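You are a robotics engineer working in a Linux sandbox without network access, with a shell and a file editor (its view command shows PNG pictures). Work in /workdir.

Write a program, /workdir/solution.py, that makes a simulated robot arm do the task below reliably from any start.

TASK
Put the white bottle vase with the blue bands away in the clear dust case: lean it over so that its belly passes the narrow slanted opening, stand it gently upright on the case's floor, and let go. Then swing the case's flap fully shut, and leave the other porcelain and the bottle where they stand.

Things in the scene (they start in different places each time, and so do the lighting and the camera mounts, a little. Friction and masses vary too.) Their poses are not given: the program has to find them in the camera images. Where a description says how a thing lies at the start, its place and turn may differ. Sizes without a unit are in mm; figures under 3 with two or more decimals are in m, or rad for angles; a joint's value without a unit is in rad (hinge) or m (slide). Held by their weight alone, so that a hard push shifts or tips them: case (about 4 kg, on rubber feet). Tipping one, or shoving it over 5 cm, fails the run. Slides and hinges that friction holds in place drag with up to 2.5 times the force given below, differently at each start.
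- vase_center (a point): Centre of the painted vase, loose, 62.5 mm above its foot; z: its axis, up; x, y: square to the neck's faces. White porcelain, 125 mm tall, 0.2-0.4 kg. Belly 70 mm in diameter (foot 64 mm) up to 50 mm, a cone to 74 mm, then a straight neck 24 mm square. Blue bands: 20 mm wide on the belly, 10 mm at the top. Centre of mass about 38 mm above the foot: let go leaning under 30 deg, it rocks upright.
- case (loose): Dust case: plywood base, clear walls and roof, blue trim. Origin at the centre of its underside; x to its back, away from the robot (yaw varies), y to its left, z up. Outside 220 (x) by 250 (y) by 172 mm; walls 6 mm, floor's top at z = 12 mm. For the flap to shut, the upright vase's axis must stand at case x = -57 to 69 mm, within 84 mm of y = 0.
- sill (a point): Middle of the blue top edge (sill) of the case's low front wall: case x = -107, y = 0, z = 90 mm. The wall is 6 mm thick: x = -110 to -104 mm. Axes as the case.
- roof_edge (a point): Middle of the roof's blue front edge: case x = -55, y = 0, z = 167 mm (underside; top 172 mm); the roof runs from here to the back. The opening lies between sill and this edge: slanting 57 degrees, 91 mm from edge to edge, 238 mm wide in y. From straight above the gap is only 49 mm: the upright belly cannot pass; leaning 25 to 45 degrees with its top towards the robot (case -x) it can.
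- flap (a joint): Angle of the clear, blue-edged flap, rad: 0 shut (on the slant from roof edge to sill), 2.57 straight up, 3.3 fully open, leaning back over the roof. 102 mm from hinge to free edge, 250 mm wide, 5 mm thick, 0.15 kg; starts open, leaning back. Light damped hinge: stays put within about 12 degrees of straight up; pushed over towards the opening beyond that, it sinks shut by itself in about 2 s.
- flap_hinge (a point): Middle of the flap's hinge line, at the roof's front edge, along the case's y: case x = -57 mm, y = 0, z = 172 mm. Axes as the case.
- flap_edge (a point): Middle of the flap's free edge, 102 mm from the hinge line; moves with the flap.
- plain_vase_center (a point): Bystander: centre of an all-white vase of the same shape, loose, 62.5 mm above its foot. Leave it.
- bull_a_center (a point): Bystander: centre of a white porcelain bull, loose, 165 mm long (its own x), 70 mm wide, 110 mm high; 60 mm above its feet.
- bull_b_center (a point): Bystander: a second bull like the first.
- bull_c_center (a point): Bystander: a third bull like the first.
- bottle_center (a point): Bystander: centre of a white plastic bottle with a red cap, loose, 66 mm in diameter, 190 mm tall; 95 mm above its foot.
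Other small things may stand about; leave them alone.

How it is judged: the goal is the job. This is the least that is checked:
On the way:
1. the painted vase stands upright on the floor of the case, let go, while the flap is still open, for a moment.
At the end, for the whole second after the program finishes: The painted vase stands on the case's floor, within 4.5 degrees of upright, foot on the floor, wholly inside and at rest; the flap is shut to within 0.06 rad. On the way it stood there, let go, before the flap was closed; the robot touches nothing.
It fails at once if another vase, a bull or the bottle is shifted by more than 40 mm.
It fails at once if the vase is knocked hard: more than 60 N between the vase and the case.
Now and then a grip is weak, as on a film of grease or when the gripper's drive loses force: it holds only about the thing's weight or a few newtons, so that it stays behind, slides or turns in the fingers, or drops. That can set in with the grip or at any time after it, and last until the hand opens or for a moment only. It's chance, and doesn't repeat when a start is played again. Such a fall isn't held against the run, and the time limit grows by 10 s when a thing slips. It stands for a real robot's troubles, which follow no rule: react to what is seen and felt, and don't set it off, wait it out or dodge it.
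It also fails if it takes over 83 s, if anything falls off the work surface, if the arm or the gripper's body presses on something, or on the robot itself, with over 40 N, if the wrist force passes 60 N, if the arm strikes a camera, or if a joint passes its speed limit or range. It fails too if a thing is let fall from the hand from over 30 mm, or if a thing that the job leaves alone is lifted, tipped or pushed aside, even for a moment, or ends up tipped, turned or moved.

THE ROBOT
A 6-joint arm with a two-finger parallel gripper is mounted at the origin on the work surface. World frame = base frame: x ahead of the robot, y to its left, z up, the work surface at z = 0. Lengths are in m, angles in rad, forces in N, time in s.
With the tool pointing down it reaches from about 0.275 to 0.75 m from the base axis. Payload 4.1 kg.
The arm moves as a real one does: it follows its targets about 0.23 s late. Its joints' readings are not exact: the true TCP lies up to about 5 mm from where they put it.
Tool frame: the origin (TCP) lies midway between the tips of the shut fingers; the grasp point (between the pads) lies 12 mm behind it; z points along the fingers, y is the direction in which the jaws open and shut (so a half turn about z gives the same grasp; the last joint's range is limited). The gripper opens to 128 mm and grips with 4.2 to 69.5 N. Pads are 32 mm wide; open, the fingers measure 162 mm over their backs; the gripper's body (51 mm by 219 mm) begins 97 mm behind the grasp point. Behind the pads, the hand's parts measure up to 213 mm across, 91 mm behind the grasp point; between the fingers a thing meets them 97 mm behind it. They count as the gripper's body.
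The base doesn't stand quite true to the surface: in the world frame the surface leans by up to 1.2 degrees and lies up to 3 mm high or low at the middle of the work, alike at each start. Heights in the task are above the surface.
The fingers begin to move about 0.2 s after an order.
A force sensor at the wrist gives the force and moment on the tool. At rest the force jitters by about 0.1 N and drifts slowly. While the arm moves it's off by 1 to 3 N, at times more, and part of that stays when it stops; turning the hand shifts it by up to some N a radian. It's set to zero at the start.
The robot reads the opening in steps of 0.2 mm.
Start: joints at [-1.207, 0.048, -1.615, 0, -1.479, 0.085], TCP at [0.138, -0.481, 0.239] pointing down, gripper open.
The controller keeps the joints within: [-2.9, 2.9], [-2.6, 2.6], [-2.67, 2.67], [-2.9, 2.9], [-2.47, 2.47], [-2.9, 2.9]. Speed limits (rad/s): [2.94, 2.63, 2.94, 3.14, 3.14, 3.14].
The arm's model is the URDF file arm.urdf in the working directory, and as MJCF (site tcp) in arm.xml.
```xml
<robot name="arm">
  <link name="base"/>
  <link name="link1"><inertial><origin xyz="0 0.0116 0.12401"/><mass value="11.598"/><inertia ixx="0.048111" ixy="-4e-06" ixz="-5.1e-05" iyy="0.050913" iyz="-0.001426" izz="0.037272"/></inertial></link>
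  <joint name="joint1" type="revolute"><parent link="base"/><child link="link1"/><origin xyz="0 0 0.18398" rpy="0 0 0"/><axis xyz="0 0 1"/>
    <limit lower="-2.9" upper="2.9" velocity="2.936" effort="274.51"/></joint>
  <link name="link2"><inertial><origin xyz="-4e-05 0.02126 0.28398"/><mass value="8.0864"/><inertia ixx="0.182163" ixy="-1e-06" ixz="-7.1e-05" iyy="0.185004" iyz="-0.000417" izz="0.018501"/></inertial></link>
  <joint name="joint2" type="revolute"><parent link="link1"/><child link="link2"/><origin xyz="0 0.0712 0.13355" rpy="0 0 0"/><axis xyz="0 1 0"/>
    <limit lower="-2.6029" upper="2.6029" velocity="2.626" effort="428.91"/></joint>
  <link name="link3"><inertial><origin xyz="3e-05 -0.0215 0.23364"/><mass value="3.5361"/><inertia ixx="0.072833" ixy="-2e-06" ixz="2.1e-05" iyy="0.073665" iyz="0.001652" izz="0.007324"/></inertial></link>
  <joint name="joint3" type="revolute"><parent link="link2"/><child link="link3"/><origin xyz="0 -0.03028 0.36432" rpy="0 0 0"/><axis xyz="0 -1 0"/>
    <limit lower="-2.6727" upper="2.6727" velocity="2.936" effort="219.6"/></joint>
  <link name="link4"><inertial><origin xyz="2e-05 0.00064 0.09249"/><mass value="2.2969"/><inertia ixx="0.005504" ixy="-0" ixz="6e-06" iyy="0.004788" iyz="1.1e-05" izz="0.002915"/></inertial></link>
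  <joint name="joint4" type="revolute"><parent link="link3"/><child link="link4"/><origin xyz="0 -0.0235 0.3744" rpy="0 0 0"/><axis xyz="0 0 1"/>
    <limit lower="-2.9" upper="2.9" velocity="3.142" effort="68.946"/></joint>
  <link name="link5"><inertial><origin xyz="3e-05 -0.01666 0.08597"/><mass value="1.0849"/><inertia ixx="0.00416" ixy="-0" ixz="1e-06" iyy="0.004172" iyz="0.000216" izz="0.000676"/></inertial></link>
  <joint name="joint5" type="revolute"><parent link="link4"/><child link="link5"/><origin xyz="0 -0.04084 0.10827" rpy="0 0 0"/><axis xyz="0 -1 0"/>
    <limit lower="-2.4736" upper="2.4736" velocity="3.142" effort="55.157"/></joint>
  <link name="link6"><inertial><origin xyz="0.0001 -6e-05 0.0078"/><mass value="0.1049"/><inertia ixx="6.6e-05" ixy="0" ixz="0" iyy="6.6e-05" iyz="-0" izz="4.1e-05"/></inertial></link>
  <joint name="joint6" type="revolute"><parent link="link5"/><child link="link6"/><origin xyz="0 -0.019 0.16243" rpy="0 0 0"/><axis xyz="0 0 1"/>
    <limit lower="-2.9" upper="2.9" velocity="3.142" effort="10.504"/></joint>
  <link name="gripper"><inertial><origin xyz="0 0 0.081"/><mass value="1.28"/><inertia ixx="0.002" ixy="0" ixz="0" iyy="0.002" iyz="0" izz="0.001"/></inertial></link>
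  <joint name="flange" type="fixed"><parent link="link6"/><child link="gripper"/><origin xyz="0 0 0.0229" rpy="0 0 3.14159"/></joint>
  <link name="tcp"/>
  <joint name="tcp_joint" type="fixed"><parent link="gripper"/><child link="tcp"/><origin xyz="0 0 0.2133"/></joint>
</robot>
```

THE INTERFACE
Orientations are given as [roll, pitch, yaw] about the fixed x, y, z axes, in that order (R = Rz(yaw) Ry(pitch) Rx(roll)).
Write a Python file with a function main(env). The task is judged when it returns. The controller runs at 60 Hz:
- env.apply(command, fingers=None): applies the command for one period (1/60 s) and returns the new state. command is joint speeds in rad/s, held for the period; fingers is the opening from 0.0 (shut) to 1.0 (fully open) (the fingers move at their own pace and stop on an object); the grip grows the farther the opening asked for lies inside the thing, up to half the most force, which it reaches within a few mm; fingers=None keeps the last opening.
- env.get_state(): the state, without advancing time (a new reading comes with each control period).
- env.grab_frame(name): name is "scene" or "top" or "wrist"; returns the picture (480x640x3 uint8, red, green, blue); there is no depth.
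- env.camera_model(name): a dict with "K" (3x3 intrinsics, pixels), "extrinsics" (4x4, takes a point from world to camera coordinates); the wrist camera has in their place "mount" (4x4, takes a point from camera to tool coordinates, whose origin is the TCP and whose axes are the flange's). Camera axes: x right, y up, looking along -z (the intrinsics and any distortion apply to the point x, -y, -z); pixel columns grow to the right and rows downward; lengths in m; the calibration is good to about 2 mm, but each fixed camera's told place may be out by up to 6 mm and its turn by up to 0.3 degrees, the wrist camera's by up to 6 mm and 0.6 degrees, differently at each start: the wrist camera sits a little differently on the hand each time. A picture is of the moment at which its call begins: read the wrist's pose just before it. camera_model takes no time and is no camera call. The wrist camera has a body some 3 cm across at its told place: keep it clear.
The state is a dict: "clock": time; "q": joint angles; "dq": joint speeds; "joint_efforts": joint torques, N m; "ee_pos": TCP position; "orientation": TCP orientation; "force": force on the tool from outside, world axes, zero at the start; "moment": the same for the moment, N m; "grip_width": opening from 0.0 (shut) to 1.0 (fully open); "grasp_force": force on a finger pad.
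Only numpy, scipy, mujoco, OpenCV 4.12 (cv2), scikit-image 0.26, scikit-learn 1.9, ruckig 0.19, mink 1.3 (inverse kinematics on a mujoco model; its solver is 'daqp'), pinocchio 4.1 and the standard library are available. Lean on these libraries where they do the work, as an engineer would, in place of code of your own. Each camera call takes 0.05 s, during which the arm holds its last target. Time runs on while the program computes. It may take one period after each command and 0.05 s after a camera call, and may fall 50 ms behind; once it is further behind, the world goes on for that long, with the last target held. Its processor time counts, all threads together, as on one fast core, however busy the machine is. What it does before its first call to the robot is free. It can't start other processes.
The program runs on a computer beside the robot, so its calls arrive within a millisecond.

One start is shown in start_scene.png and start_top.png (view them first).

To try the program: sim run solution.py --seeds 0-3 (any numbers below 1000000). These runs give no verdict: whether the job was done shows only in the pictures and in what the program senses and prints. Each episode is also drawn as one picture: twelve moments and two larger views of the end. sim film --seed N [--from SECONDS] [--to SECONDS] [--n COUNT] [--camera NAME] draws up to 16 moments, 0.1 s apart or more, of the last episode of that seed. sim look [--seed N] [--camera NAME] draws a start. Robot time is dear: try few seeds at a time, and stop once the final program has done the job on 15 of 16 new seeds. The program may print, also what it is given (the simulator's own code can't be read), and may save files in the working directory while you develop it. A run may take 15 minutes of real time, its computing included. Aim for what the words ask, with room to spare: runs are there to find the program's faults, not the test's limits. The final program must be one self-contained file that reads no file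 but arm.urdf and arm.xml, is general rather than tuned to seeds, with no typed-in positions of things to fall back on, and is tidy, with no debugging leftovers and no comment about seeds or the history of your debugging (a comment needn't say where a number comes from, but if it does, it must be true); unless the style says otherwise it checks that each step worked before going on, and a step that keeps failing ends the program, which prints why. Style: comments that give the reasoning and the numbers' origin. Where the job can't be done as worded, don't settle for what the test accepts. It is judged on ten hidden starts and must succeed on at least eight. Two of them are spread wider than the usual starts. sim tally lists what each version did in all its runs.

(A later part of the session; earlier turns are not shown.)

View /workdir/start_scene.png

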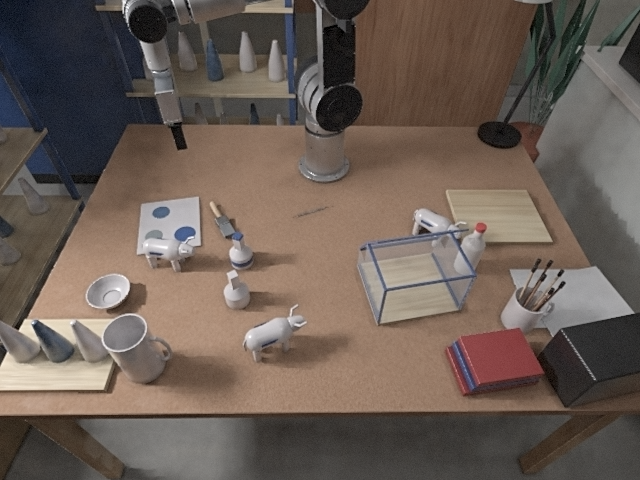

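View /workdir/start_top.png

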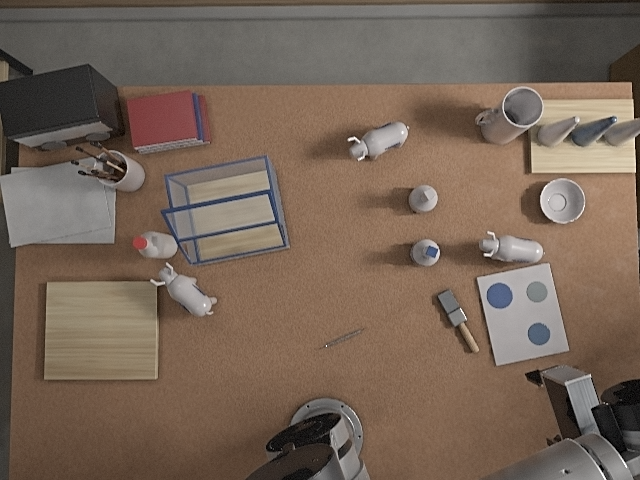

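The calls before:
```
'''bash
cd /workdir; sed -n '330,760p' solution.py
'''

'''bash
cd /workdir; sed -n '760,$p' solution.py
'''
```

```text
    if min(met[0], met[3]) < 0.5:
        raise Failure("the fingers are not where the wrist camera should see them")
    return inv(error(x)) @ mount


def find_case(top, scene):
    """The case's pose, to about a centimetre, from its upper blue bars in the fixed cameras."""
    bars = np.vstack([box([-107], np.linspace(-122, 122, 14), [90]),
                      box((-54, 107), np.linspace(-122, 122, 14), [171]),
                      box(np.linspace(-54, 107, 9), (-122, 122), [171])])
    # Slide the bars over plan views of the top picture, one for each height, at each yaw.
    cell, rim = 5 * MM, 35
    xs, ys = np.arange(0.1, 1.05, cell), np.arange(-0.7, 0.7, cell)
    plans = {z: lookup(top.trim, top.project(np.stack(np.meshgrid(xs, ys, z, indexing="ij"), -1)))[..., 0]
             for z in set(bars[:, 2])}
    guesses = []
    for yaw in np.arange(-60, 61, 3) * DEG:
        cells = np.round(apply(at(0, 0, 0, yaw), bars)[:, :2] / cell).astype(int) + rim
        score = sum(plans[z][i:i + len(xs) - 2 * rim, j:j + len(ys) - 2 * rim]
                    for (i, j), z in zip(cells, bars[:, 2]))
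        i, j = np.unravel_index(score.argmax(), score.shape)
        guesses.append((score.max(), xs[i + rim] / MM, ys[j + rim] / MM, yaw))

    def cost(x):
        return -np.mean([lookup(v.trim, v.project(apply(at(x[0], x[1], 0, x[2]), bars))) for v in (top, scene)])

    simplex = np.vstack([np.zeros(3), np.diag([4, 4, 0.02])])
    best = min((minimize(cost, g[1:], method="Nelder-Mead",
                         options={"initial_simplex": simplex + g[1:], "xatol": 0.5, "fatol": 1e-3})
                for g in sorted(guesses)[-3:]), key=lambda fit: fit.fun)
    if best.fun > -0.08:
        raise Failure("the case is not to be seen")
    return at(best.x[0], best.x[1], 0, best.x[2])


def find_flap(views, case, lowest, highest):
    """The angle in this range at which the flap's free edge best lies on blue, and how well (0..1)."""
    frame = np.vstack([box([2.5], np.linspace(-110, 110, 16), [97]), box([2.5], (-121, 121), (55, 70, 85))])
    angles = np.arange(lowest, highest, 0.01)
    points = np.array([apply(case @ flap_pose(a), frame) for a in angles])
    score = np.mean([lookup(v.trim, v.project(points)).mean(1) for v in views], 0)
    return angles[score.argmax()], score.max()


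def measure_flap(view, case):
    """The flap's angle, for a case whose pose is exact: where its free edge's bar is best outlined."""
    angles, scores = np.arange(-0.09, 3.4, 0.015), []
    for angle in angles:
        T = case @ flap_pose(angle)
        points, normals = view.outline(FLAP_BARS[1], T, 60)
        uv = view.project(apply(T, points))
        scores.append(np.clip(lookup(view.red, uv + 1.5 * normals) - lookup(view.red, uv - 1.5 * normals), 0, 40).mean()
                      * (lookup(view.blueness, uv - 3 * normals) > -0.02).mean())
    return angles[np.argmax(scores)]


def fit_case(view, case, flap, doubt, covered=()):
    """Refine the case's pose, so far good to `doubt` mm, and the flap's angle in a wrist picture."""
    parts = [Part(b, 0, "red", 25) for b in CASE_BARS] + [Part(b, 1, "red", 25) for b in FLAP_BARS]
    mask = view.hidden | view.cover(covered, 6)
    hinge_bar = apply(flap_pose(flap), FLAP_BARS[0])
    case = best_shift(view, [apply(case, b) for b in CASE_BARS + [hinge_bar]], mask, doubt) @ case
    middle = at(-80, 0, 130)  # turning about the opening's middle keeps turns and shifts apart

    def place(x):
        T = case @ middle @ nudge(x) @ inv(middle)
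        return [T, T @ flap_pose(flap + x[6] * DEG)]

    sigma = np.r_[np.full(3, 2.0), np.full(3, doubt / 40), 3]
    x, met = fit_outlines(view, parts, place, sigma, (8, 5, 3, 2), lambda poses: mask)
    if min(met[0], (met[1] + met[3]) / 2, met[len(CASE_BARS)]) < 0.3:  # the sill, the slants, the hinge
        raise Failure("the case's opening does not show clearly in the wrist camera")
    return place(x)[0], flap + x[6] * DEG


def find_bottles(top):
    """Foot poses under small round red patches: the bottle is the one thing as tall as the hand gets low."""
    red, green = top.red, top.image[..., 1]
    mask = np.uint8(cv2.GaussianBlur((red - green) / (red + green + 20), (0, 0), 1.0) > 0.24)
    _, _, stats, centres = cv2.connectedComponentsWithStats(mask)
    # The cap is about 14 px across.
    return [pose(top.unproject(centre, 0.185) * (1, 1, 0)) for (_, _, w, h, area), centre in zip(stats, centres)
            if area > 60 and max(w, h) < 26]


ALIKE = 0.8  # in match(), the vase scores about 0.9; other things, or the vase otherwise posed, 0.6 to 0.8


def match(view, vase, slack=12):
    """Correlate the picture with a drawing of the vase, shifted level by up to `slack` mm.

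    Returns the best correlation and the pose there.
    """
    layers = [(apply(vase, solid), shade) for solid, shade in
              ((FOOT, 0.0), (BAND, 0.2), (CONE, 0.0), (NECK, 0.0), (CAP, 0.3))]
    if apply(inv(vase), view.eye)[2] < 30 * MM:  # seen from the foot's side of the band
        layers.reverse()
    hulls = [view.hull(solid) for solid, _ in layers]
    centre = apply(vase, (0, 0, 60 * MM))
    px = MM * view.K[0, 0] / norm(centre - view.eye)
    corners = np.vstack(hulls)[:, 0]
    low, high = corners.min(0) - int(6 * px + 1), corners.max(0) + int(6 * px + 1)
    first = np.maximum(low - int(slack * px + 1), 0)
    last = np.minimum(high + int(slack * px + 1), view.image.shape[1::-1])
    if (last - first < high - low).any():
        return 0.0, vase
    drawing = np.full((high - low)[::-1], -0.2, np.float32)
    for hull, (_, shade) in zip(hulls, layers):
        cv2.fillConvexPoly(drawing, np.int32(hull - low), shade)
    window = view.blueness[first[1]:last[1], first[0]:last[0]]
    # Only the vase and a 6 mm rim count; for a search of the whole picture that would be too slow.
    rim = cv2.dilate(np.uint8(drawing > -0.1), np.ones((2 * int(6 * px + 1) + 1,) * 2, np.uint8))
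    scores = cv2.matchTemplate(window, cv2.GaussianBlur(drawing, (0, 0), 1.2), cv2.TM_CCOEFF_NORMED,
                               mask=rim if slack < 50 else None)
    _, best, _, place = cv2.minMaxLoc(np.nan_to_num(scores, posinf=0))
    return best, pose(view.unproject(view.project(centre) + first + place - low, centre[2]) - centre) @ vase


def match_lying(view, vase, turns, slack):
    """The best match among the lying vase's poses turned about the vertical by `turns` degrees."""
    middle = pose(apply(vase, (0, 0, 30 * MM)))
    return max((match(view, middle @ at(0, 0, 0, turn * DEG) @ inv(middle) @ vase, slack) for turn in turns),
               key=lambda found: found[0])


def upright(vase):
    return vase[2, 2] > 0.9


def blue_spots(view):
    """Pixels in the middle of blue patches at least 12 mm wide, which leaves most trim out."""
    distance = (view.eye[2] - 0.1) / view.axes[2, 2]
    size = int(12 * MM * view.K[0, 0] / distance) | 1
    solid = cv2.erode(cv2.GaussianBlur(view.blueness, (0, 0), 0.8),
                      cv2.getStructuringElement(cv2.MORPH_ELLIPSE, (size, size)))
    solid = cv2.GaussianBlur(solid, (0, 0), size / 4) * (1 - view.hidden)
    return peak_local_max(solid, min_distance=size, threshold_abs=0.02, num_peaks=40, exclude_border=False)[:, ::-1]


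VASE_PARTS = [Part(CAP, 0, "red", 5), Part(BELLY, 0, "warmth", 2)]


def fit_standing_vase(view, vase, yaws, covered):
    """Refine an upright vase's pose, starting from each of `yaws` (degrees); None if it isn't there."""
    mask = view.hidden | view.cover(covered, 5)
    sigma = np.array([5, 5, 3, 0.7, 0.7, 15])

    def attempt(start):
        def place(x):
            return [start @ GRIP_HEIGHT @ nudge(x) @ inv(GRIP_HEIGHT)]
        x, met = fit_outlines(view, VASE_PARTS, place, sigma, (8, 4, 2, 2), lambda poses: mask)
        return place(x)[0], met

    vase, met = max((attempt(vase @ at(0, 0, 0, yaw * DEG)) for yaw in yaws), key=lambda fit: fit[1].sum())
    # In the case it is seen from the side, where the neck hides part of the belly's outline.
    return vase if met[0] > 0.5 and met[1] > (0.3 if covered else 0.6) else None


def fit_held_vase(view, held, reaches, tracking=True):
    """The vase's pose in the tool frame, last known as `held`; None if it isn't seen near that.

    The pads leave it free only to slide in their plane and to turn about the jaws' axis.
    """
    def in_hand(x):
        return held @ GRIP_HEIGHT @ nudge(x) @ inv(GRIP_HEIGHT)

    x, met = fit_outlines(view, VASE_PARTS, lambda x: [view.hand @ in_hand(x)],
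                          np.array([3, 0.3, 3, 0.3, 5, 1]), reaches)
    # While tracking, one clear part will do: glare can wash out the cap, a white background the belly.
    seen = (met[0] > 0.5 and met[1] > 0.25) or (tracking and met.max() > 0.75)
    return in_hand(x) if seen else None


class FreeSpace:
    """Distance to the nearest thing on the table, the painted vase aside, from the top picture."""

    CELL = 5 * MM

    def __init__(self, top, vase):
        self.grid = np.stack(np.meshgrid(np.arange(0.1, 0.9, self.CELL), np.arange(-0.6, 0.6, self.CELL),
                                         indexing="ij"), -1)
        shade = cv2.GaussianBlur(top.blueness, (0, 0), 1.0)
        plans = [top.project(np.dstack([self.grid, np.full(self.grid.shape[:2], z)])) for z in (0.0, 0.1)]
        things = np.abs(shade - np.median(lookup(shade, plans[0]))) > 0.11  # table to white is 0.2
        things &= top.cover([apply(vase, BELLY), apply(vase, CAP)], 4) == 0
        # A thing's height is unknown, so it counts both where its foot and where its top would be.
        taken = sum(lookup(np.float32(things), uv) for uv in plans) > 0.5
        self.room = cv2.distanceTransform(np.uint8(~taken), cv2.DIST_L2, 5) * self.CELL

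    def around(self, points):
        return map_coordinates(self.room, ((points[..., :2] - self.grid[0, 0]) / self.CELL).T, order=1).T


# ---------------------------------------------------------------- the arm

class Arm:
    """Kinematics, straight-line moves that stop on force, and the cameras."""

    LIMITS = np.array([2.9, 2.6, 2.67, 2.9, 2.47, 2.9]) - 0.02

    def __init__(self, env):
        self.env = env
        model = mujoco.MjModel.from_xml_path("arm.xml" if os.path.exists("arm.xml") else "/workdir/arm.xml")
        model.jnt_range[:] = np.c_[-self.LIMITS, self.LIMITS]
        self.configuration = mink.Configuration(model)
        self.task = mink.FrameTask("tcp", "site", position_cost=1.0, orientation_cost=0.3, lm_damping=1e-3)
        self.limits = [mink.ConfigurationLimit(model)]
        self.state = env.get_state()
        self.target = self.state["q"].copy()
        self.mount = env.camera_model("wrist")["mount"]

    def fk(self, q):
        self.configuration.update(q)
        return self.configuration.get_transform_frame_to_world("tcp", "site").as_matrix()

    @property
    def hand(self):
        return self.fk(self.target)

    def ik(self, goal, q):
        self.configuration.update(q)
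        self.task.set_target(mink.SE3.from_matrix(goal))
        for _ in range(10):
            step = mink.solve_ik(self.configuration, [self.task], 1.0, "daqp", 1e-6, limits=self.limits)
            self.configuration.integrate_inplace(step, 1.0)
            if norm(self.task.compute_error(self.configuration)) < 2e-4:
                return self.configuration.q
        return None

    def plan(self, goals, start=None, step=15 * MM):
        """Joint angles along straight lines through the goals; None if the arm can't follow them."""
        path = [self.target if start is None else start]
        for A, B in zip([self.fk(path[0])] + goals, goals):
            for T in between(A, B, step):
                q = self.ik(T, path[-1])
                if q is None or q[4] > -0.15:  # at joint 5 = 0 the wrist is singular
                    return None
                path.append(q)
        return np.array(path)

    def command(self, q, fingers=None):
        self.state = self.env.apply((q - self.target) / DT, fingers)
        self.target = q

    def wait(self, seconds, fingers=None):
        for _ in range(round(seconds / DT)):
            self.command(self.target, fingers)

    def settle(self):
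        """Wait for the arm, which lags by 0.23 s, to come to rest."""
        self.wait(0.25)
        for _ in range(30):
            if np.abs(self.state["dq"]).max() < 0.012:
                break
            self.wait(DT)

    def halt(self):
        """Take the target back to where the arm is, so that it does not press on."""
        for q in np.linspace(self.target, self.state["q"], 5)[1:]:
            self.command(q)

    def move(self, goals, speed=0.35, fingers=None, force=20.0, watch=None):
        """Go through the goals at up to `speed` m/s, calling watch(period) all along.

        Raises Contact, with the force, if that changes by more than `force` N on the way.
        """
        path = self.plan(goals)
        if path is None:
            raise Failure("a move is out of the arm's reach")
        # Progress u is the time a step takes at full speed; ruckig eases it in and out.
        travel = norm(np.diff([self.fk(q)[:3, 3] for q in path], axis=0), axis=1)
        turning = np.abs(np.diff(path, axis=0)).max(1)
        joint_speed = min(1.5, 0.3 + 6 * speed)  # rad/s; 1.5 is about half the limits
        u = np.r_[0, np.cumsum(np.maximum(travel / speed, turning / joint_speed) + 1e-6)]
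        joints = PchipInterpolator(u, path)
        request, timing = InputParameter(1), Trajectory(1)
        request.target_position, request.max_velocity = [u[-1]], [1.0]
        request.max_acceleration, request.max_jerk = [3.5], [30.0]
        Ruckig(1).calculate(request, timing)
        rest = self.state["force"]
        for k in range(1, int(timing.duration / DT) + 2):
            self.command(joints(timing.at_time(min(k * DT, timing.duration))[0][0]), fingers)
            push = self.state["force"] - rest
            if norm(push) > force:
                self.halt()
                raise Contact(push)
            if watch:
                watch(k)

    def look(self, name="wrist"):
        model = self.env.camera_model(name)
        if name != "wrist":
            return View(self.env.grab_frame(name), model["K"], inv(model["extrinsics"]))
        self.state = self.env.get_state()
        image = self.env.grab_frame(name)
        hand = self.fk(self.state["q"])
        return View(image, model["K"], hand @ self.mount, hand, self.state["grip_width"])


# ---------------------------------------------------------------- the way in

# grip: the hand's tilt on the upright vase. lean: the vase's, in the opening. y: its lane (mm).
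# swing: a sideways turn within the slot, which moves the wrist aside and costs no clearance.
Way = namedtuple("Way", "grip lean y swing")
STAGE_HEIGHT = 135  # mm: the foot is carried above the vases (125) and bulls (110)
SAFE_X = -54  # mm: the flap shuts from -57 mm on; 3 mm are for the measurement


def standing_x(tilt):
    """Case x (mm) for the upright vase that leaves 7.5 mm between fingers and hinge.

    It is kept 7 mm off the front wall (-69 mm), and no deeper than the flap needs with room to spare.
    """
    rise = 172 - FLOOR - grip(tilt)[2, 3] / MM
    return np.clip(-57 + (rise * np.sin(tilt) - 16 - 7.5) / np.cos(tilt), -62, -42)


def way_in(way):
    """The vase's poses in the case's frame, from upright before the opening to just above the floor.

    The belly is 70 mm wide and the gap, square to the axis, 49 cos(lean) + 77 sin(lean) mm:
    that leaves 7.5 mm a side at 36 degrees and 4.7 mm at 28. Through the narrows the axis runs
    through the gap's middle; before and after, it keeps away from whichever edge is nearer.
    """
    def leaning(x, z, lean):
        belly = at(0, 0, 25)
        swing = pose(turn=(way.swing * lean / way.lean, 0, 0))
        return at(x, way.y, z) @ pose(turn=(0, -lean, 0)) @ belly @ swing @ inv(belly)

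    inward = np.array([np.sin(way.lean), -np.cos(way.lean)])
    roofward = np.array([np.cos(way.lean), np.sin(way.lean)])
    middle = np.array([-79.5, 128.5])  # between the sill's inner corner and the roof's lower one
    through = [leaning(*(middle + depth * inward + aside * roofward), way.lean)
               for depth, aside in ((-14, -19), (2, -6), (14, 0), (38, 0), (54, 7), (70, 10))]
    x = standing_x(way.grip)
    return [leaning(-135, STAGE_HEIGHT, 0), *through,
            leaning(-34, 46, 22 * DEG), leaning(x + 8, 27, 10 * DEG), leaning(x, 17, 0)]


# ---------------------------------------------------------------- the job

class Job:
    def __init__(self, env):
        self.arm = Arm(env)
        self.home = self.arm.hand  # here the arm hides little from the fixed cameras
        self.case = self.case_from_above = self.flap = self.space = self.way = None
        self.bottles = []
        self.held = None  # the vase in the tool frame, while it is gripped
        self.trust_grip = True  # until it has slipped once

    def say(self, text):
        print(f"{self.arm.state['clock']:5.1f} s  {text}")

    def local(self, T):
        """The pose's position in the case's frame, mm."""
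        return apply(inv(self.case), T[:3, 3]) / MM

    def in_case(self, T):
        return (np.abs(self.local(T)[:2]) < (104, 119)).all()

    def standing_at(self, T):
        """An upright vase below the pose, on the case's floor or on the plane of its underside."""
        x, y, _ = self.local(T)
        return self.case @ at(x, y, FLOOR if self.in_case(T) else 0)

    def way_over(self, goal):
        """Poses that lead to the goal over everything: the flap's edge can be 274 mm high."""
        A, B = (pose((0, 0, max(0.0, 0.30 - T[2, 3]))) @ T for T in (self.arm.hand, goal))
        twists = [wrap(heading(T) - np.arctan2(T[1, 3], T[0, 3])) for T in (A, B)]
        if abs(twists[0] - twists[1]) < 140 * DEG:
            return [A, B, goal]
        # The shorter way round might lead through the last joint's limit.
        middle = (A + B)[:3, 3] / 2
        return [A, pose(middle, (0, 0, np.arctan2(middle[1], middle[0]) + np.mean(twists))) @ tool(0), B, goal]

    def travel(self, goal, fingers=None):
        self.arm.move(self.way_over(goal), fingers=fingers)

    def reach(self, goal):
        """The joint angles after travelling to the goal; None if the arm can't."""
        path = self.arm.plan(self.way_over(goal), step=60 * MM)
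        return None if path is None else path[-1]

    # ---- looking

    def case_viewpoint(self):
        """From here the wrist camera sees the sill, the hinge and the whole flap."""
        return (self.case if self.case_from_above is None else self.case_from_above) @ at(-165, 0, 300) @ tool(27 * DEG)

    def upright_guesses(self, views, least):
        """Upright vases under the first view's blue patches that look at least this alike, best first."""
        first, guesses = views[0], []
        for uv in blue_spots(first):
            below = self.standing_at(pose(first.unproject(uv, 0.13)))
            top = first.unproject(uv, below[2, 3] + 122 * MM)
            if 0.2 < norm(top[:2]) < 0.9:
                guesses.append(self.standing_at(pose(top)))
        scores = np.array([np.mean([match(view, vase)[0] for view in views]) for vase in guesses])
        return [guesses[i] for i in np.argsort(-scores) if scores[i] > least]

    def survey(self):
        """Find and measure the case, calibrate the wrist camera, and return the vase's rough pose."""
        arm = self.arm
        top, scene = arm.look("top"), arm.look("scene")
        self.case = find_case(top, scene)
        guesses = self.upright_guesses([top, scene], 0.55)
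        if not guesses:
            raise Failure("the painted vase is not to be seen")
        self.space, self.bottles = FreeSpace(top, guesses[0]), find_bottles(top)
        self.travel(self.case_viewpoint())
        arm.settle()
        arm.mount = calibrate_mount(arm.look(), arm.mount)
        view = arm.look()
        flap, _ = find_flap([view, top, scene], self.case, 2.3, 3.4)
        self.case, self.flap = fit_case(view, self.case, flap, doubt=15)
        self.case_from_above = self.case
        return guesses[0]

    def measure_vase(self, guess):
        """Go and look at the vase, standing or lying, with the wrist camera; None if it isn't near the guess."""
        arm, inside = self.arm, self.in_case(guess)
        if inside:
            # From where the leaning vase enters, the camera looks in under the hinge.
            goal = self.case @ way_in(self.way)[1] @ grip(self.way.grip)
            x, y, _ = self.local(arm.hand)
            if x < -70 and abs(y) < 100:
                arm.move([goal], fingers=1.0)
            else:
                self.travel(self.case_viewpoint(), fingers=1.0)
                arm.move([goal])
        else:
```

```text
        else:
            x, y, _ = guess[:3, 3]
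            self.travel(pose((x, y, 0.30), (0, 0, np.arctan2(y, x))) @ tool(18 * DEG), fingers=1.0)
        arm.settle()
        view = arm.look()
        covered = []
        if inside:
            with suppress(Failure):  # if the opening is blocked, the case's last pose will do
                self.case, self.flap = fit_case(view, self.case, self.flap, 7.5)
            covered = [apply(self.case, FRONT_WALL), apply(self.case @ flap_pose(self.flap), FLAP_BARS[0])]
        # The guess is tried too, in case glare has washed the blue out.
        for vase in self.upright_guesses([view], 0.4)[:3] + [match(view, self.standing_at(guess), 20)[1]]:
            vase = fit_standing_vase(view, vase, (-30, 0, 30), covered)
            if vase is not None:
                return vase
        return None if inside else self.lying_vase(view)

    def lying_vase(self, view):
        """The vase lying on the table (its x pointing down) anywhere in this picture, or None."""
        x, y, _ = self.local(pose(view.unproject(view.K[:2, 2], 0.0)))
        vase = self.case @ at(x, y, 35) @ pose(turn=(0, np.pi / 2, 0))
        _, vase = match_lying(view, vase, np.arange(0, 360, 15), 700)
        # Now in its true perspective, and either way round: the belly alone looks much the same.
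        _, vase = match_lying(view, vase, (-10, 0, 10, 170, 180, 190), 20)
        # It rests either on its belly or, tipped 15 degrees further, on shoulder and neck.
        shoulder = at(35, 0, 50)
        tipped = vase @ shoulder @ pose(turn=(0, 15 * DEG, 0)) @ inv(shoulder)
        likeness, vase = max((match_lying(view, V, np.arange(-8, 9, 2), 15) for V in (vase, tipped)),
                             key=lambda found: found[0])
        return vase if likeness > ALIKE and not self.in_case(vase) else None

    def locate(self, guess):
        """The vase's measured pose: near the guess, or else wherever the fixed cameras find it."""
        vase = self.measure_vase(guess)
        if vase is not None:
            return vase
        self.say("the vase does not stand where it should: searching")
        self.travel(self.home, fingers=1.0)
        self.arm.settle()
        top, scene = self.arm.look("top"), self.arm.look("scene")
        # In the case, the trim can hide it from above, so that is looked into in any event.
        guesses = self.upright_guesses([top, scene], ALIKE)[:1] + [self.lying_vase(top), self.standing_at(self.case)]
        for guess in (guess for guess in guesses if guess is not None):
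            vase = self.measure_vase(guess)
            if vase is not None:
                return vase
        raise Failure("the vase is not to be found, or lies where it cannot be picked up")

    # ---- planning

    def choose_way(self):
        """The roomiest way in that the arm can follow.

        With the hand tilted far, the wrist comes so near the shoulder that the elbow meets its
        limit. Another lane or a sideways swing gives it room; failing that, lean and grip give way.
        """
        for tilt, lean in ((26, 36), (23, 34), (22, 30), (18, 29), (14, 28)):
            # A positive swing takes the wrist to -y, so it helps most with the lane on that side.
            for swing, y in ((0, 0), (0, 45), (0, -45), (-12, 45), (12, -45), (-22, 45), (22, -45), (-22, 0), (22, 0)):
                way = Way(tilt * DEG, lean * DEG, y, swing * DEG)
                # Planned with 3 degrees in hand, as the vase may sit a little otherwise in the grip.
                goals = [self.case @ V @ grip(way.grip + 3 * DEG) for V in way_in(way)]
                if min(map(self.bottle_clearance, goals)) > 12 * MM:
                    path = self.arm.plan(goals, step=60 * MM)
                    if path is not None and path[:, 4].max() < -0.3:
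                        return way
        raise Failure("the arm cannot lean the vase far enough at this case")

    def bottle_clearance(self, hand):
        return min((box_distance(apply(inv(bottle) @ hand, HAND_POINTS), part)
                    for bottle in self.bottles for part in BOTTLE_BOXES), default=1.0)

    def clearance(self, hand):
        """From the hand, outside the case, to the tall things: case, flap and bottle."""
        points = apply(inv(self.case) @ hand, HAND_POINTS)
        return min(box_distance(points, CASE_BOX), box_distance(apply(inv(flap_pose(self.flap)), points), FLAP_BOX),
                   self.bottle_clearance(hand))

    def choose_face(self, vase, tilt):
        """The vase's frame, turned to the neck's best face to grip from; None if there is no room."""
        options = []
        for k in range(4):
            V = vase @ at(0, 0, 0, k * np.pi / 2)
            hand = V @ grip(tilt)
            clearance = min(self.clearance(at(0, 0, z) @ hand) for z in (0, 35, 70, 105, 145, 200))
            fingers = self.space.around(apply(hand, box((-16, 16), (-39, 39), (0, -30)))).min()
            turn = abs(wrap(heading(V) - heading(self.case)))
            if clearance > 10 * MM and turn < 140 * DEG:  # further round, the last joint runs out
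                # A quarter turn more is worth 8 mm of room, as long as room is scarce.
                options.append((turn * 5 * MM - min(clearance, 25 * MM) - min(fingers, 15 * MM), k, V))
        for _, _, V in sorted(options):
            if self.reach(V @ grip(tilt)) is not None:
                return V
        return None

    def free_spots(self, near):
        """Upright poses on the table with 15 mm or more around the belly, nearest to `near` first."""
        grid, room = self.space.grid[::3, ::3], self.space.room[::3, ::3]
        local = apply(inv(self.case), np.dstack([grid, np.zeros(grid.shape[:2])]))
        off_case = norm(np.maximum(np.abs(local[..., :2]) - CASE_BOX.max(0)[:2], 0), axis=-1)
        radius = norm(grid, axis=-1)
        spots = grid[(room > 50 * MM) & (off_case > 60 * MM) & (radius > 0.36) & (radius < 0.68)]
        for spot in spots[np.argsort(norm(spots - near[:2, 3], axis=1))][:400]:
            yield self.standing_at(pose(np.r_[spot, 0]))

    def has_room(self, hand):
        """Whether the hand is clear of everything at this pose outside the case, and straight above it."""
        points = apply(hand, HAND_POINTS[HAND_POINTS[:, 2] < -0.1])
        return (min(self.clearance(at(0, 0, z) @ hand) for z in (0, 50, 100, 150)) > 8 * MM
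                and (self.space.around(points[points[:, 2] < STAGE_HEIGHT * MM]) > 0).all())

    # ---- holding the vase

    def gripping(self):
        return NECK_WIDTH / 2 < self.arm.state["grip_width"] * FULL_OPENING < 1.5 * NECK_WIDTH

    def vase_now(self):
        return self.arm.hand @ self.held

    def height(self):
        """Of the held vase's foot above the surface below it, mm."""
        return (self.vase_now()[2, 3] - self.standing_at(self.vase_now())[2, 3]) / MM

    def under_roof(self):
        """Whether the vase is so far in that the hinge hides it; its foot is then near the floor."""
        return self.in_case(self.vase_now()) and self.local(self.vase_now())[2] < 42

    def watch(self, period=0):
        """Raise Slipped if the grip has weakened, or if the vase no longer sits in it as it did."""
        if not self.gripping() or (self.trust_grip and self.arm.state["grasp_force"] < 20):  # normally 35 N
            raise Slipped
        if period % 12 or self.under_roof():  # 12 periods and the picture's 3 make a quarter of a second
            return
        for _ in range(2):  # a second picture rules out a chance edge in the background
            now = fit_held_vase(self.arm.look(), self.held, (5, 2))
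            # The foot shows both sliding and turning; a firm grip keeps it within 1 mm.
            if now is not None and norm(now[:3, 3] - self.held[:3, 3]) < 3.5 * MM:
                return
        raise Slipped

    def measure_held(self, view):
        held = fit_held_vase(view, self.held, (8, 4, 2))
        if held is None:
            raise Slipped
        return held

    def refind_held(self):
        """Measure anew how the vase sits in the fingers. False if it is not seen there."""
        view = self.arm.look()
        if not self.gripping():
            return False
        # It may have turned from where it was towards hanging straight down, and slid along its axis.
        up = (view.hand @ self.held)[2, :3]
        hang = np.arctan2(up[0], up[2])
        for slide, turn in product((0, 12, 24), np.linspace(0, hang, 1 + int(abs(hang) / (6 * DEG)))):
            guess = self.held @ GRIP_HEIGHT @ pose(turn=(0, turn, 0)) @ inv(GRIP_HEIGHT) @ at(0, 0, -slide)
            held = fit_held_vase(view, guess, (10, 5, 2), tracking=False)
            if held is not None:
                self.held = held
                return True
        return False

    def carry(self, vases, speed, force=12.0):
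        self.arm.move([V @ inv(self.held) for V in vases], speed, force=force, watch=self.watch)

    def close_on(self, hold):
        """Shut the fingers on the neck; `hold` is the tool in the vase's frame."""
        self.arm.settle()
        self.arm.wait(0.55, fingers=0.0)  # 0.2 s to start, then 150 mm/s
        self.held, self.trust_grip = inv(hold), True
        if not self.gripping():
            raise Slipped

    def pick(self, vase, tilt):
        """Grip the vase by the neck, coming down along its axis, and lift it clear of the table."""
        arm = self.arm
        self.travel(vase @ at(0, 0, 60) @ grip(tilt), fingers=0.7)
        arm.settle()
        vase = fit_standing_vase(arm.look(), vase, [0], [])
        if vase is None:
            raise Slipped  # it is not standing where it was seen
        arm.wait(0.2, fingers=AJAR)
        arm.move([vase @ at(0, 0, 50) @ grip(tilt), vase @ grip(tilt)], 0.12, force=10.0)
        self.close_on(grip(tilt))
        self.held = self.measure_held(arm.look())
        # A short lift first: if the grip doesn't hold, the vase has not far to fall.
        self.carry([at(0, 0, 12) @ self.vase_now()], 0.06, force=30.0)  # the grip's preload goes too
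        arm.settle()
        self.watch()

    def lower(self, height=5):
        """Lower the vase, now up to about `height` mm above the surface, until that carries it.

        The arm is stiff and stops late: it presses by roughly 1.3 N for each mm/s, hence the crawl.
        """
        self.arm.settle()
        # 3 N is about the vase's weight. If no push is felt by 6 mm past the surface,
        # the vase is down all the same and slides in a weak grip.
        with suppress(Contact):
            self.arm.move([at(0, 0, -height - 6) @ self.arm.hand], 0.007 if height <= 5 else 0.012, force=3.0)

    def let_go(self):
        """Open the fingers, draw them back along their length, and return where the vase was left."""
        arm, vase = self.arm, self.vase_now()
        arm.wait(0.55, fingers=AJAR if vase[2, 2] > 0.98 else 0.6)  # a leaning one needs room to rock
        self.held = None
        for back in (100, 60, 30, 0):  # a far-tilted hand may lack the room, and rises instead
            goals = [arm.hand @ at(0, 0, -back), at(0, 0, 100 - back) @ arm.hand @ at(0, 0, -back)]
            if arm.plan(goals) is not None:
                break
        arm.move(goals, 0.15)
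        return self.standing_at(vase)

    def resting(self, spot):
        """The held vase 5 mm above the spot, upright unless it has turned far in the fingers.

        The hand cannot tilt much over 40 degrees down here, nor in the case less than planned;
        the vase then leans by the rest. Let go leaning under 30 degrees, it rocks upright.
        """
        tilt = np.arctan2(self.held[2, 0], -self.held[2, 2])
        possible = np.clip(tilt, self.way.grip if self.in_case(spot) else 0, 40 * DEG)
        lean = np.clip(tilt - possible, -22 * DEG, 22 * DEG)
        return spot @ at(0, 0, 5 + 32 * abs(np.sin(lean))) @ pose(turn=(0, lean, 0))

    def follow_down(self, plan, speed, known):
        """Carry the vase along plan() and lower it, planning anew each time it slips on the way.

        While its place in the fingers is not `known`, it may hang 30 mm lower than believed.
        """
        for _ in range(12):
            spare = 3 if known else 30
            *over, down = plan()
            try:
                self.arm.move([V @ inv(self.held) for V in over + [at(0, 0, spare) @ down]], speed, force=7.0,
                              watch=self.watch if known else None)
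                break
            except Contact:
                return
            except Slipped:
                if not self.gripping():
                    return
                known = self.refind_held()
        if self.gripping():
            self.lower(self.height())

    def free_place(self):
        """The nearest place on the table where the held vase can be stood and gripped again."""
        yaw = at(0, 0, 0, heading(inv(self.case) @ self.arm.hand))
        for spot in (spot @ yaw for spot in self.free_spots(self.vase_now())):
            hand = self.resting(spot) @ inv(self.held)
            if (self.has_room(hand) and self.reach(at(0, 0, -16) @ hand) is not None
                    and self.choose_face(spot, self.way.grip) is not None):
                return spot
        raise Failure("there is no free place to stand the vase")

    def set_aside(self, spot, known=True):
        """Stand the vase on this place of the table, to be gripped afresh."""
        def plan():
            now, down = self.vase_now(), self.resting(spot)
            if norm((now - spot)[:2, 3]) < 20 * MM:
                return [down]
            rise = max(0.0, STAGE_HEIGHT * MM - now[2, 3])
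            return [pose((0, 0, rise)) @ now, pose((0, 0, now[2, 3] + rise - down[2, 3])) @ down, down]

        self.follow_down(plan, 0.25, known)

    # ---- the steps

    def bring_to_case(self):
        """Lift the vase over the other things and take it round to the front of the case."""
        now = self.vase_now()
        x, y, z = self.local(now)
        lifted = at(0, 0, STAGE_HEIGHT + 10 - z) @ now
        # Beside the case the hand first moves to its front, and turns only there.
        ahead = pose(self.case[:3, 0] * min(0, -210 - x) * MM) @ lifted
        front = self.case @ at(-210, np.clip(y, self.way.y - 60, self.way.y + 60), STAGE_HEIGHT + 10)
        self.carry([lifted, ahead, front, self.case @ way_in(self.way)[0]], 0.25)

    def insert(self):
        """Lean the vase, pass it through the opening and stand it on the floor."""
        arm, route = self.arm, way_in(self.way)
        self.carry([self.case @ route[1]], 0.15)
        # Vase and opening in one picture: the arm's and the camera's errors drop out between them.
        arm.settle()
        self.watch()
        view = arm.look()
        self.held = self.measure_held(view)
        self.case, self.flap = fit_case(view, self.case, self.flap, 7.5,
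                                        [apply(view.hand @ self.held, s) for s in (BELLY, CAP)])
        self.carry([self.case @ V for V in route[1:]], 0.06, force=8.0)
        self.lower()

    def rescue(self, origin):
        """After a slip or a bump: get the vase, picked up at `origin`, to where it can be let go."""
        self.trust_grip = False
        if not self.gripping():
            return
        if self.height() < 30:
            self.lower(self.height())
            return
        known = self.refind_held()
        now = self.vase_now()
        x, y, z = self.local(now)
        if self.in_case(now) and z < 95 and x > -75:
            # The foot is in behind the sill: going on is safer than pulling the belly out again.
            x = standing_x(self.way.grip)
            self.follow_down(lambda: [self.resting(self.case @ at(x, y, FLOOR))], 0.05, known)
        elif norm((now - origin)[:2, 3]) < 15 * MM:
            self.set_aside(self.standing_at(origin) @ at(0, 0, 0, heading(inv(self.case) @ self.arm.hand)), known)
        else:
            if abs(y) < 125 and x > -135:
                # Take the hand back the way it came, whatever the vase does meanwhile.
                stage, entry = (self.case @ V @ grip(self.way.grip) for V in way_in(self.way)[:2])
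                with suppress(Contact):
                    self.arm.move([entry, stage] if x > -95 else [stage], 0.12, force=12.0)
                known = self.refind_held()
            if self.gripping():
                self.set_aside(self.free_place(), known)

    def put_in(self, vase):
        """Take the vase from the table into the case, or if its neck is too hemmed in, to a free place."""
        face = self.choose_face(vase, self.way.grip)
        if face is not None:
            self.pick(face, self.way.grip)
            self.bring_to_case()
            self.insert()
            return
        for tilt in (10 * DEG, 35 * DEG, 0.0):
            face = self.choose_face(vase, tilt)
            if face is not None:
                self.say("no room to grip the vase as needed: moving it to a free place first")
                self.pick(face, tilt)
                self.set_aside(self.free_place())
                return
        raise Failure("there is no room for the hand at the vase")

    def plan_standing_up(self, vase):
        """For a lying vase: a hold on its neck, and the hand's poses from lifting it to setting it down."""
        # A steep hand is easy now but tilts far once the vase is upright, and the other way round.
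        # Rolling the hold about the vase's axis leans the hand away from a wall.
        for roll, tilt, half_turn in product((0, 20, -20, 35, -35), (60, 48, 75, 90, 105), (0, np.pi)):
            turned = vase @ at(0, 0, 0, roll * DEG)
            hold = at(6, 0, 97) @ tool(tilt * DEG) @ at(0, 0, 0, half_turn)
            lowest = apply(inv(self.case) @ turned @ hold, HAND_POINTS)[:, 2].min() / MM
            back = max(0.0, 4 - lowest)  # mm that the fingers stay back, to keep off the table
            hold = at(-back, 0, 0) @ hold
            hand = turned @ hold
            start = self.reach(hand @ at(0, 0, -70)) if back < 10 and self.has_room(hand) else None
            if start is None or self.arm.plan([hand], start) is None:
                continue
            yaw = heading(inv(self.case) @ vase @ pose(turn=(0, -np.pi / 2, 0)))
            for spot, turn in product(islice(self.free_spots(vase), 0, None, 80), (0, 60, -60, 120, -120)):
                # Let go on its foot's edge, leaning 18 degrees, it rocks upright.
                down = spot @ at(0, 0, 15, yaw + turn * DEG) @ pose(turn=(0, 18 * DEG, 0)) @ hold
                goals = [at(0, 0, 200) @ hand, at(0, 0, STAGE_HEIGHT) @ down, down]
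                away = at(0, 0, -12) @ down @ at(0, 0, -100)
                if not self.has_room(down):
                    continue
                path = self.arm.plan(goals + [at(0, 0, -12) @ down, away, at(0, 0, 160) @ away], start, 60 * MM)
                if (path is not None and path[:, 4].max() < -0.4 and np.abs(path[:, 5]).max() < 2.7
                        and min(self.clearance(self.arm.fk(q)) for q in path) > 8 * MM):
                    return turned, hold, goals
        raise Failure("the vase lies where the hand cannot stand it up")

    def stand_up(self, vase):
        """Take a fallen vase by the neck, turn it foot down and stand it on a free place."""
        vase, hold, goals = self.plan_standing_up(vase)
        self.travel(vase @ hold @ at(0, 0, -70), fingers=AJAR)
        self.arm.move([vase @ hold], 0.1, force=10.0)
        self.close_on(hold)
        self.arm.move(goals, 0.2, force=30.0)
        self.lower()

    def move_deeper(self, vase):
        """Grip the vase in the case with the hand tilted further, and stand it out of the flap's way."""
        x, y, _ = self.local(vase)
        # The neck may be turned; the closing pads turn it square as far as they have to.
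        yaw = np.clip(wrap(heading(inv(self.case) @ vase), np.pi / 2), -10 * DEG, 10 * DEG)
        hold = grip(34 * DEG)
        hand = self.case @ at(x, y, FLOOR, yaw) @ hold
        self.arm.move([hand @ at(0, 0, -90)], fingers=AJAR)
        self.arm.move([hand], 0.08, force=10.0)
        self.close_on(hold)
        self.carry([self.case @ at(x, y, FLOOR + 5, yaw), self.case @ at(-42, np.clip(y, -60, 60), FLOOR + 5)],
                   0.05, force=30.0)
        self.lower()

    def stow_vase(self, guess):
        """Work on the vase until it is seen standing in the case, let go and clear of the flap."""
        for _ in range(6):
            vase = self.locate(guess)
            x, y, _ = self.local(vase)
            if self.in_case(vase) and x > SAFE_X:
                self.say(f"the vase stands in the case at x = {x:.0f}, y = {y:.0f} mm")
                return
            try:
                if not upright(vase):
                    self.say("the vase has fallen over")
                    self.stand_up(vase)
                elif self.in_case(vase):
                    self.move_deeper(vase)
                else:
                    self.put_in(vase)
            except (Slipped, Contact) as trouble:
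                self.say("the vase slipped" if isinstance(trouble, Slipped) else "something was touched")
                if self.held is None:
                    self.arm.move([at(0, 0, 60) @ self.arm.hand], 0.15)
                    guess = vase
                    continue
                self.rescue(vase)
            guess = self.let_go()
        raise Failure("the vase is still not in its place after six goes")

    def push_flap_over(self):
        """Push the flap from behind with the shut fingers, from fully open to 53 degrees past upright."""
        arm = self.arm
        for tilt in (0, 10 * DEG, 20 * DEG):
            # The fingers' near face follows the free edge, and draws up along it: friction
            # then lifts the flap and cannot wedge it against its hinge.
            sweep = []
            for angle in np.linspace(3.35, 1.65, 10):
                x, _, z = apply(flap_pose(angle), (5 * MM, 0, 102 * MM)) / MM
                overlap = np.interp(angle, (FLAP_UPRIGHT, 3.3), (22, 42))
                sweep.append(self.case @ at(x, 0, z) @ tool(tilt) @ at(16, 0, overlap))
            behind = sweep[0] @ at(18, 0, 0)
            above = pose((0, 0, 0.31 - behind[2, 3])) @ behind
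            goals = [self.case_viewpoint(), above, behind]
            if arm.plan(goals + sweep, step=60 * MM) is not None:
                break
        else:
            raise Failure("the flap's edge is out of the arm's reach")
        arm.move(goals[:2], fingers=0.0)
        arm.move(goals[2:], 0.2, force=12.0)
        arm.move(sweep, 0.12, force=15.0)
        arm.move([at(0, 0, 50) @ arm.hand, self.case_viewpoint()], fingers=1.0)

    def press_flap(self):
        """Press a flap that has stopped short on down with the fingertips, 85 mm from the hinge."""
        def pressing(angle):
            return self.case @ pose(apply(flap_pose(angle), (18 * MM, 0, 85 * MM))) @ tool(25 * DEG)

        arc = [pressing(angle) for angle in np.linspace(self.flap + 0.3, 0.08, 8)]
        self.arm.move([at(0, 0, 30) @ arc[0], arc[0]], 0.2, fingers=0.0)
        with suppress(Contact):
            self.arm.move(arc[1:], 0.03, force=6.0)
            self.arm.move([pressing(-0.15)], 0.006, force=4.0)  # a crawl, as the flap meets the sill
        self.arm.move([self.arm.hand @ at(0, 0, -40), self.case_viewpoint()], 0.2)

    def shut_flap(self):
        arm = self.arm
        for _ in range(3):
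            if self.flap > 1.7:
                self.push_flap_over()
            else:
                self.press_flap()
            for _ in range(5):  # it takes about 2 s to sink
                arm.wait(0.5, fingers=1.0)
                # The case as first measured from this same viewpoint, so the arm's errors drop out.
                self.flap = measure_flap(arm.look(), self.case_from_above)
                if self.flap < 0.025:
                    self.say(f"the flap is shut ({self.flap:.2f} rad)")
                    return
            self.say(f"the flap has stopped at {self.flap:.2f} rad")
        raise Failure("the flap will not shut")

    def run(self):
        guess = self.survey()
        self.way = self.choose_way()
        self.say(f"the vase will lean {self.way.lean / DEG:.0f} degrees, gripped at {self.way.grip / DEG:.0f}")
        self.stow_vase(guess)
        self.shut_flap()
        self.arm.wait(0.5)


def main(env):
    try:
        Job(env).run()
    except Failure as reason:
        print("Stopped:", reason)
    except Contact:
        print("Stopped: the hand met something where the way should be clear")
```

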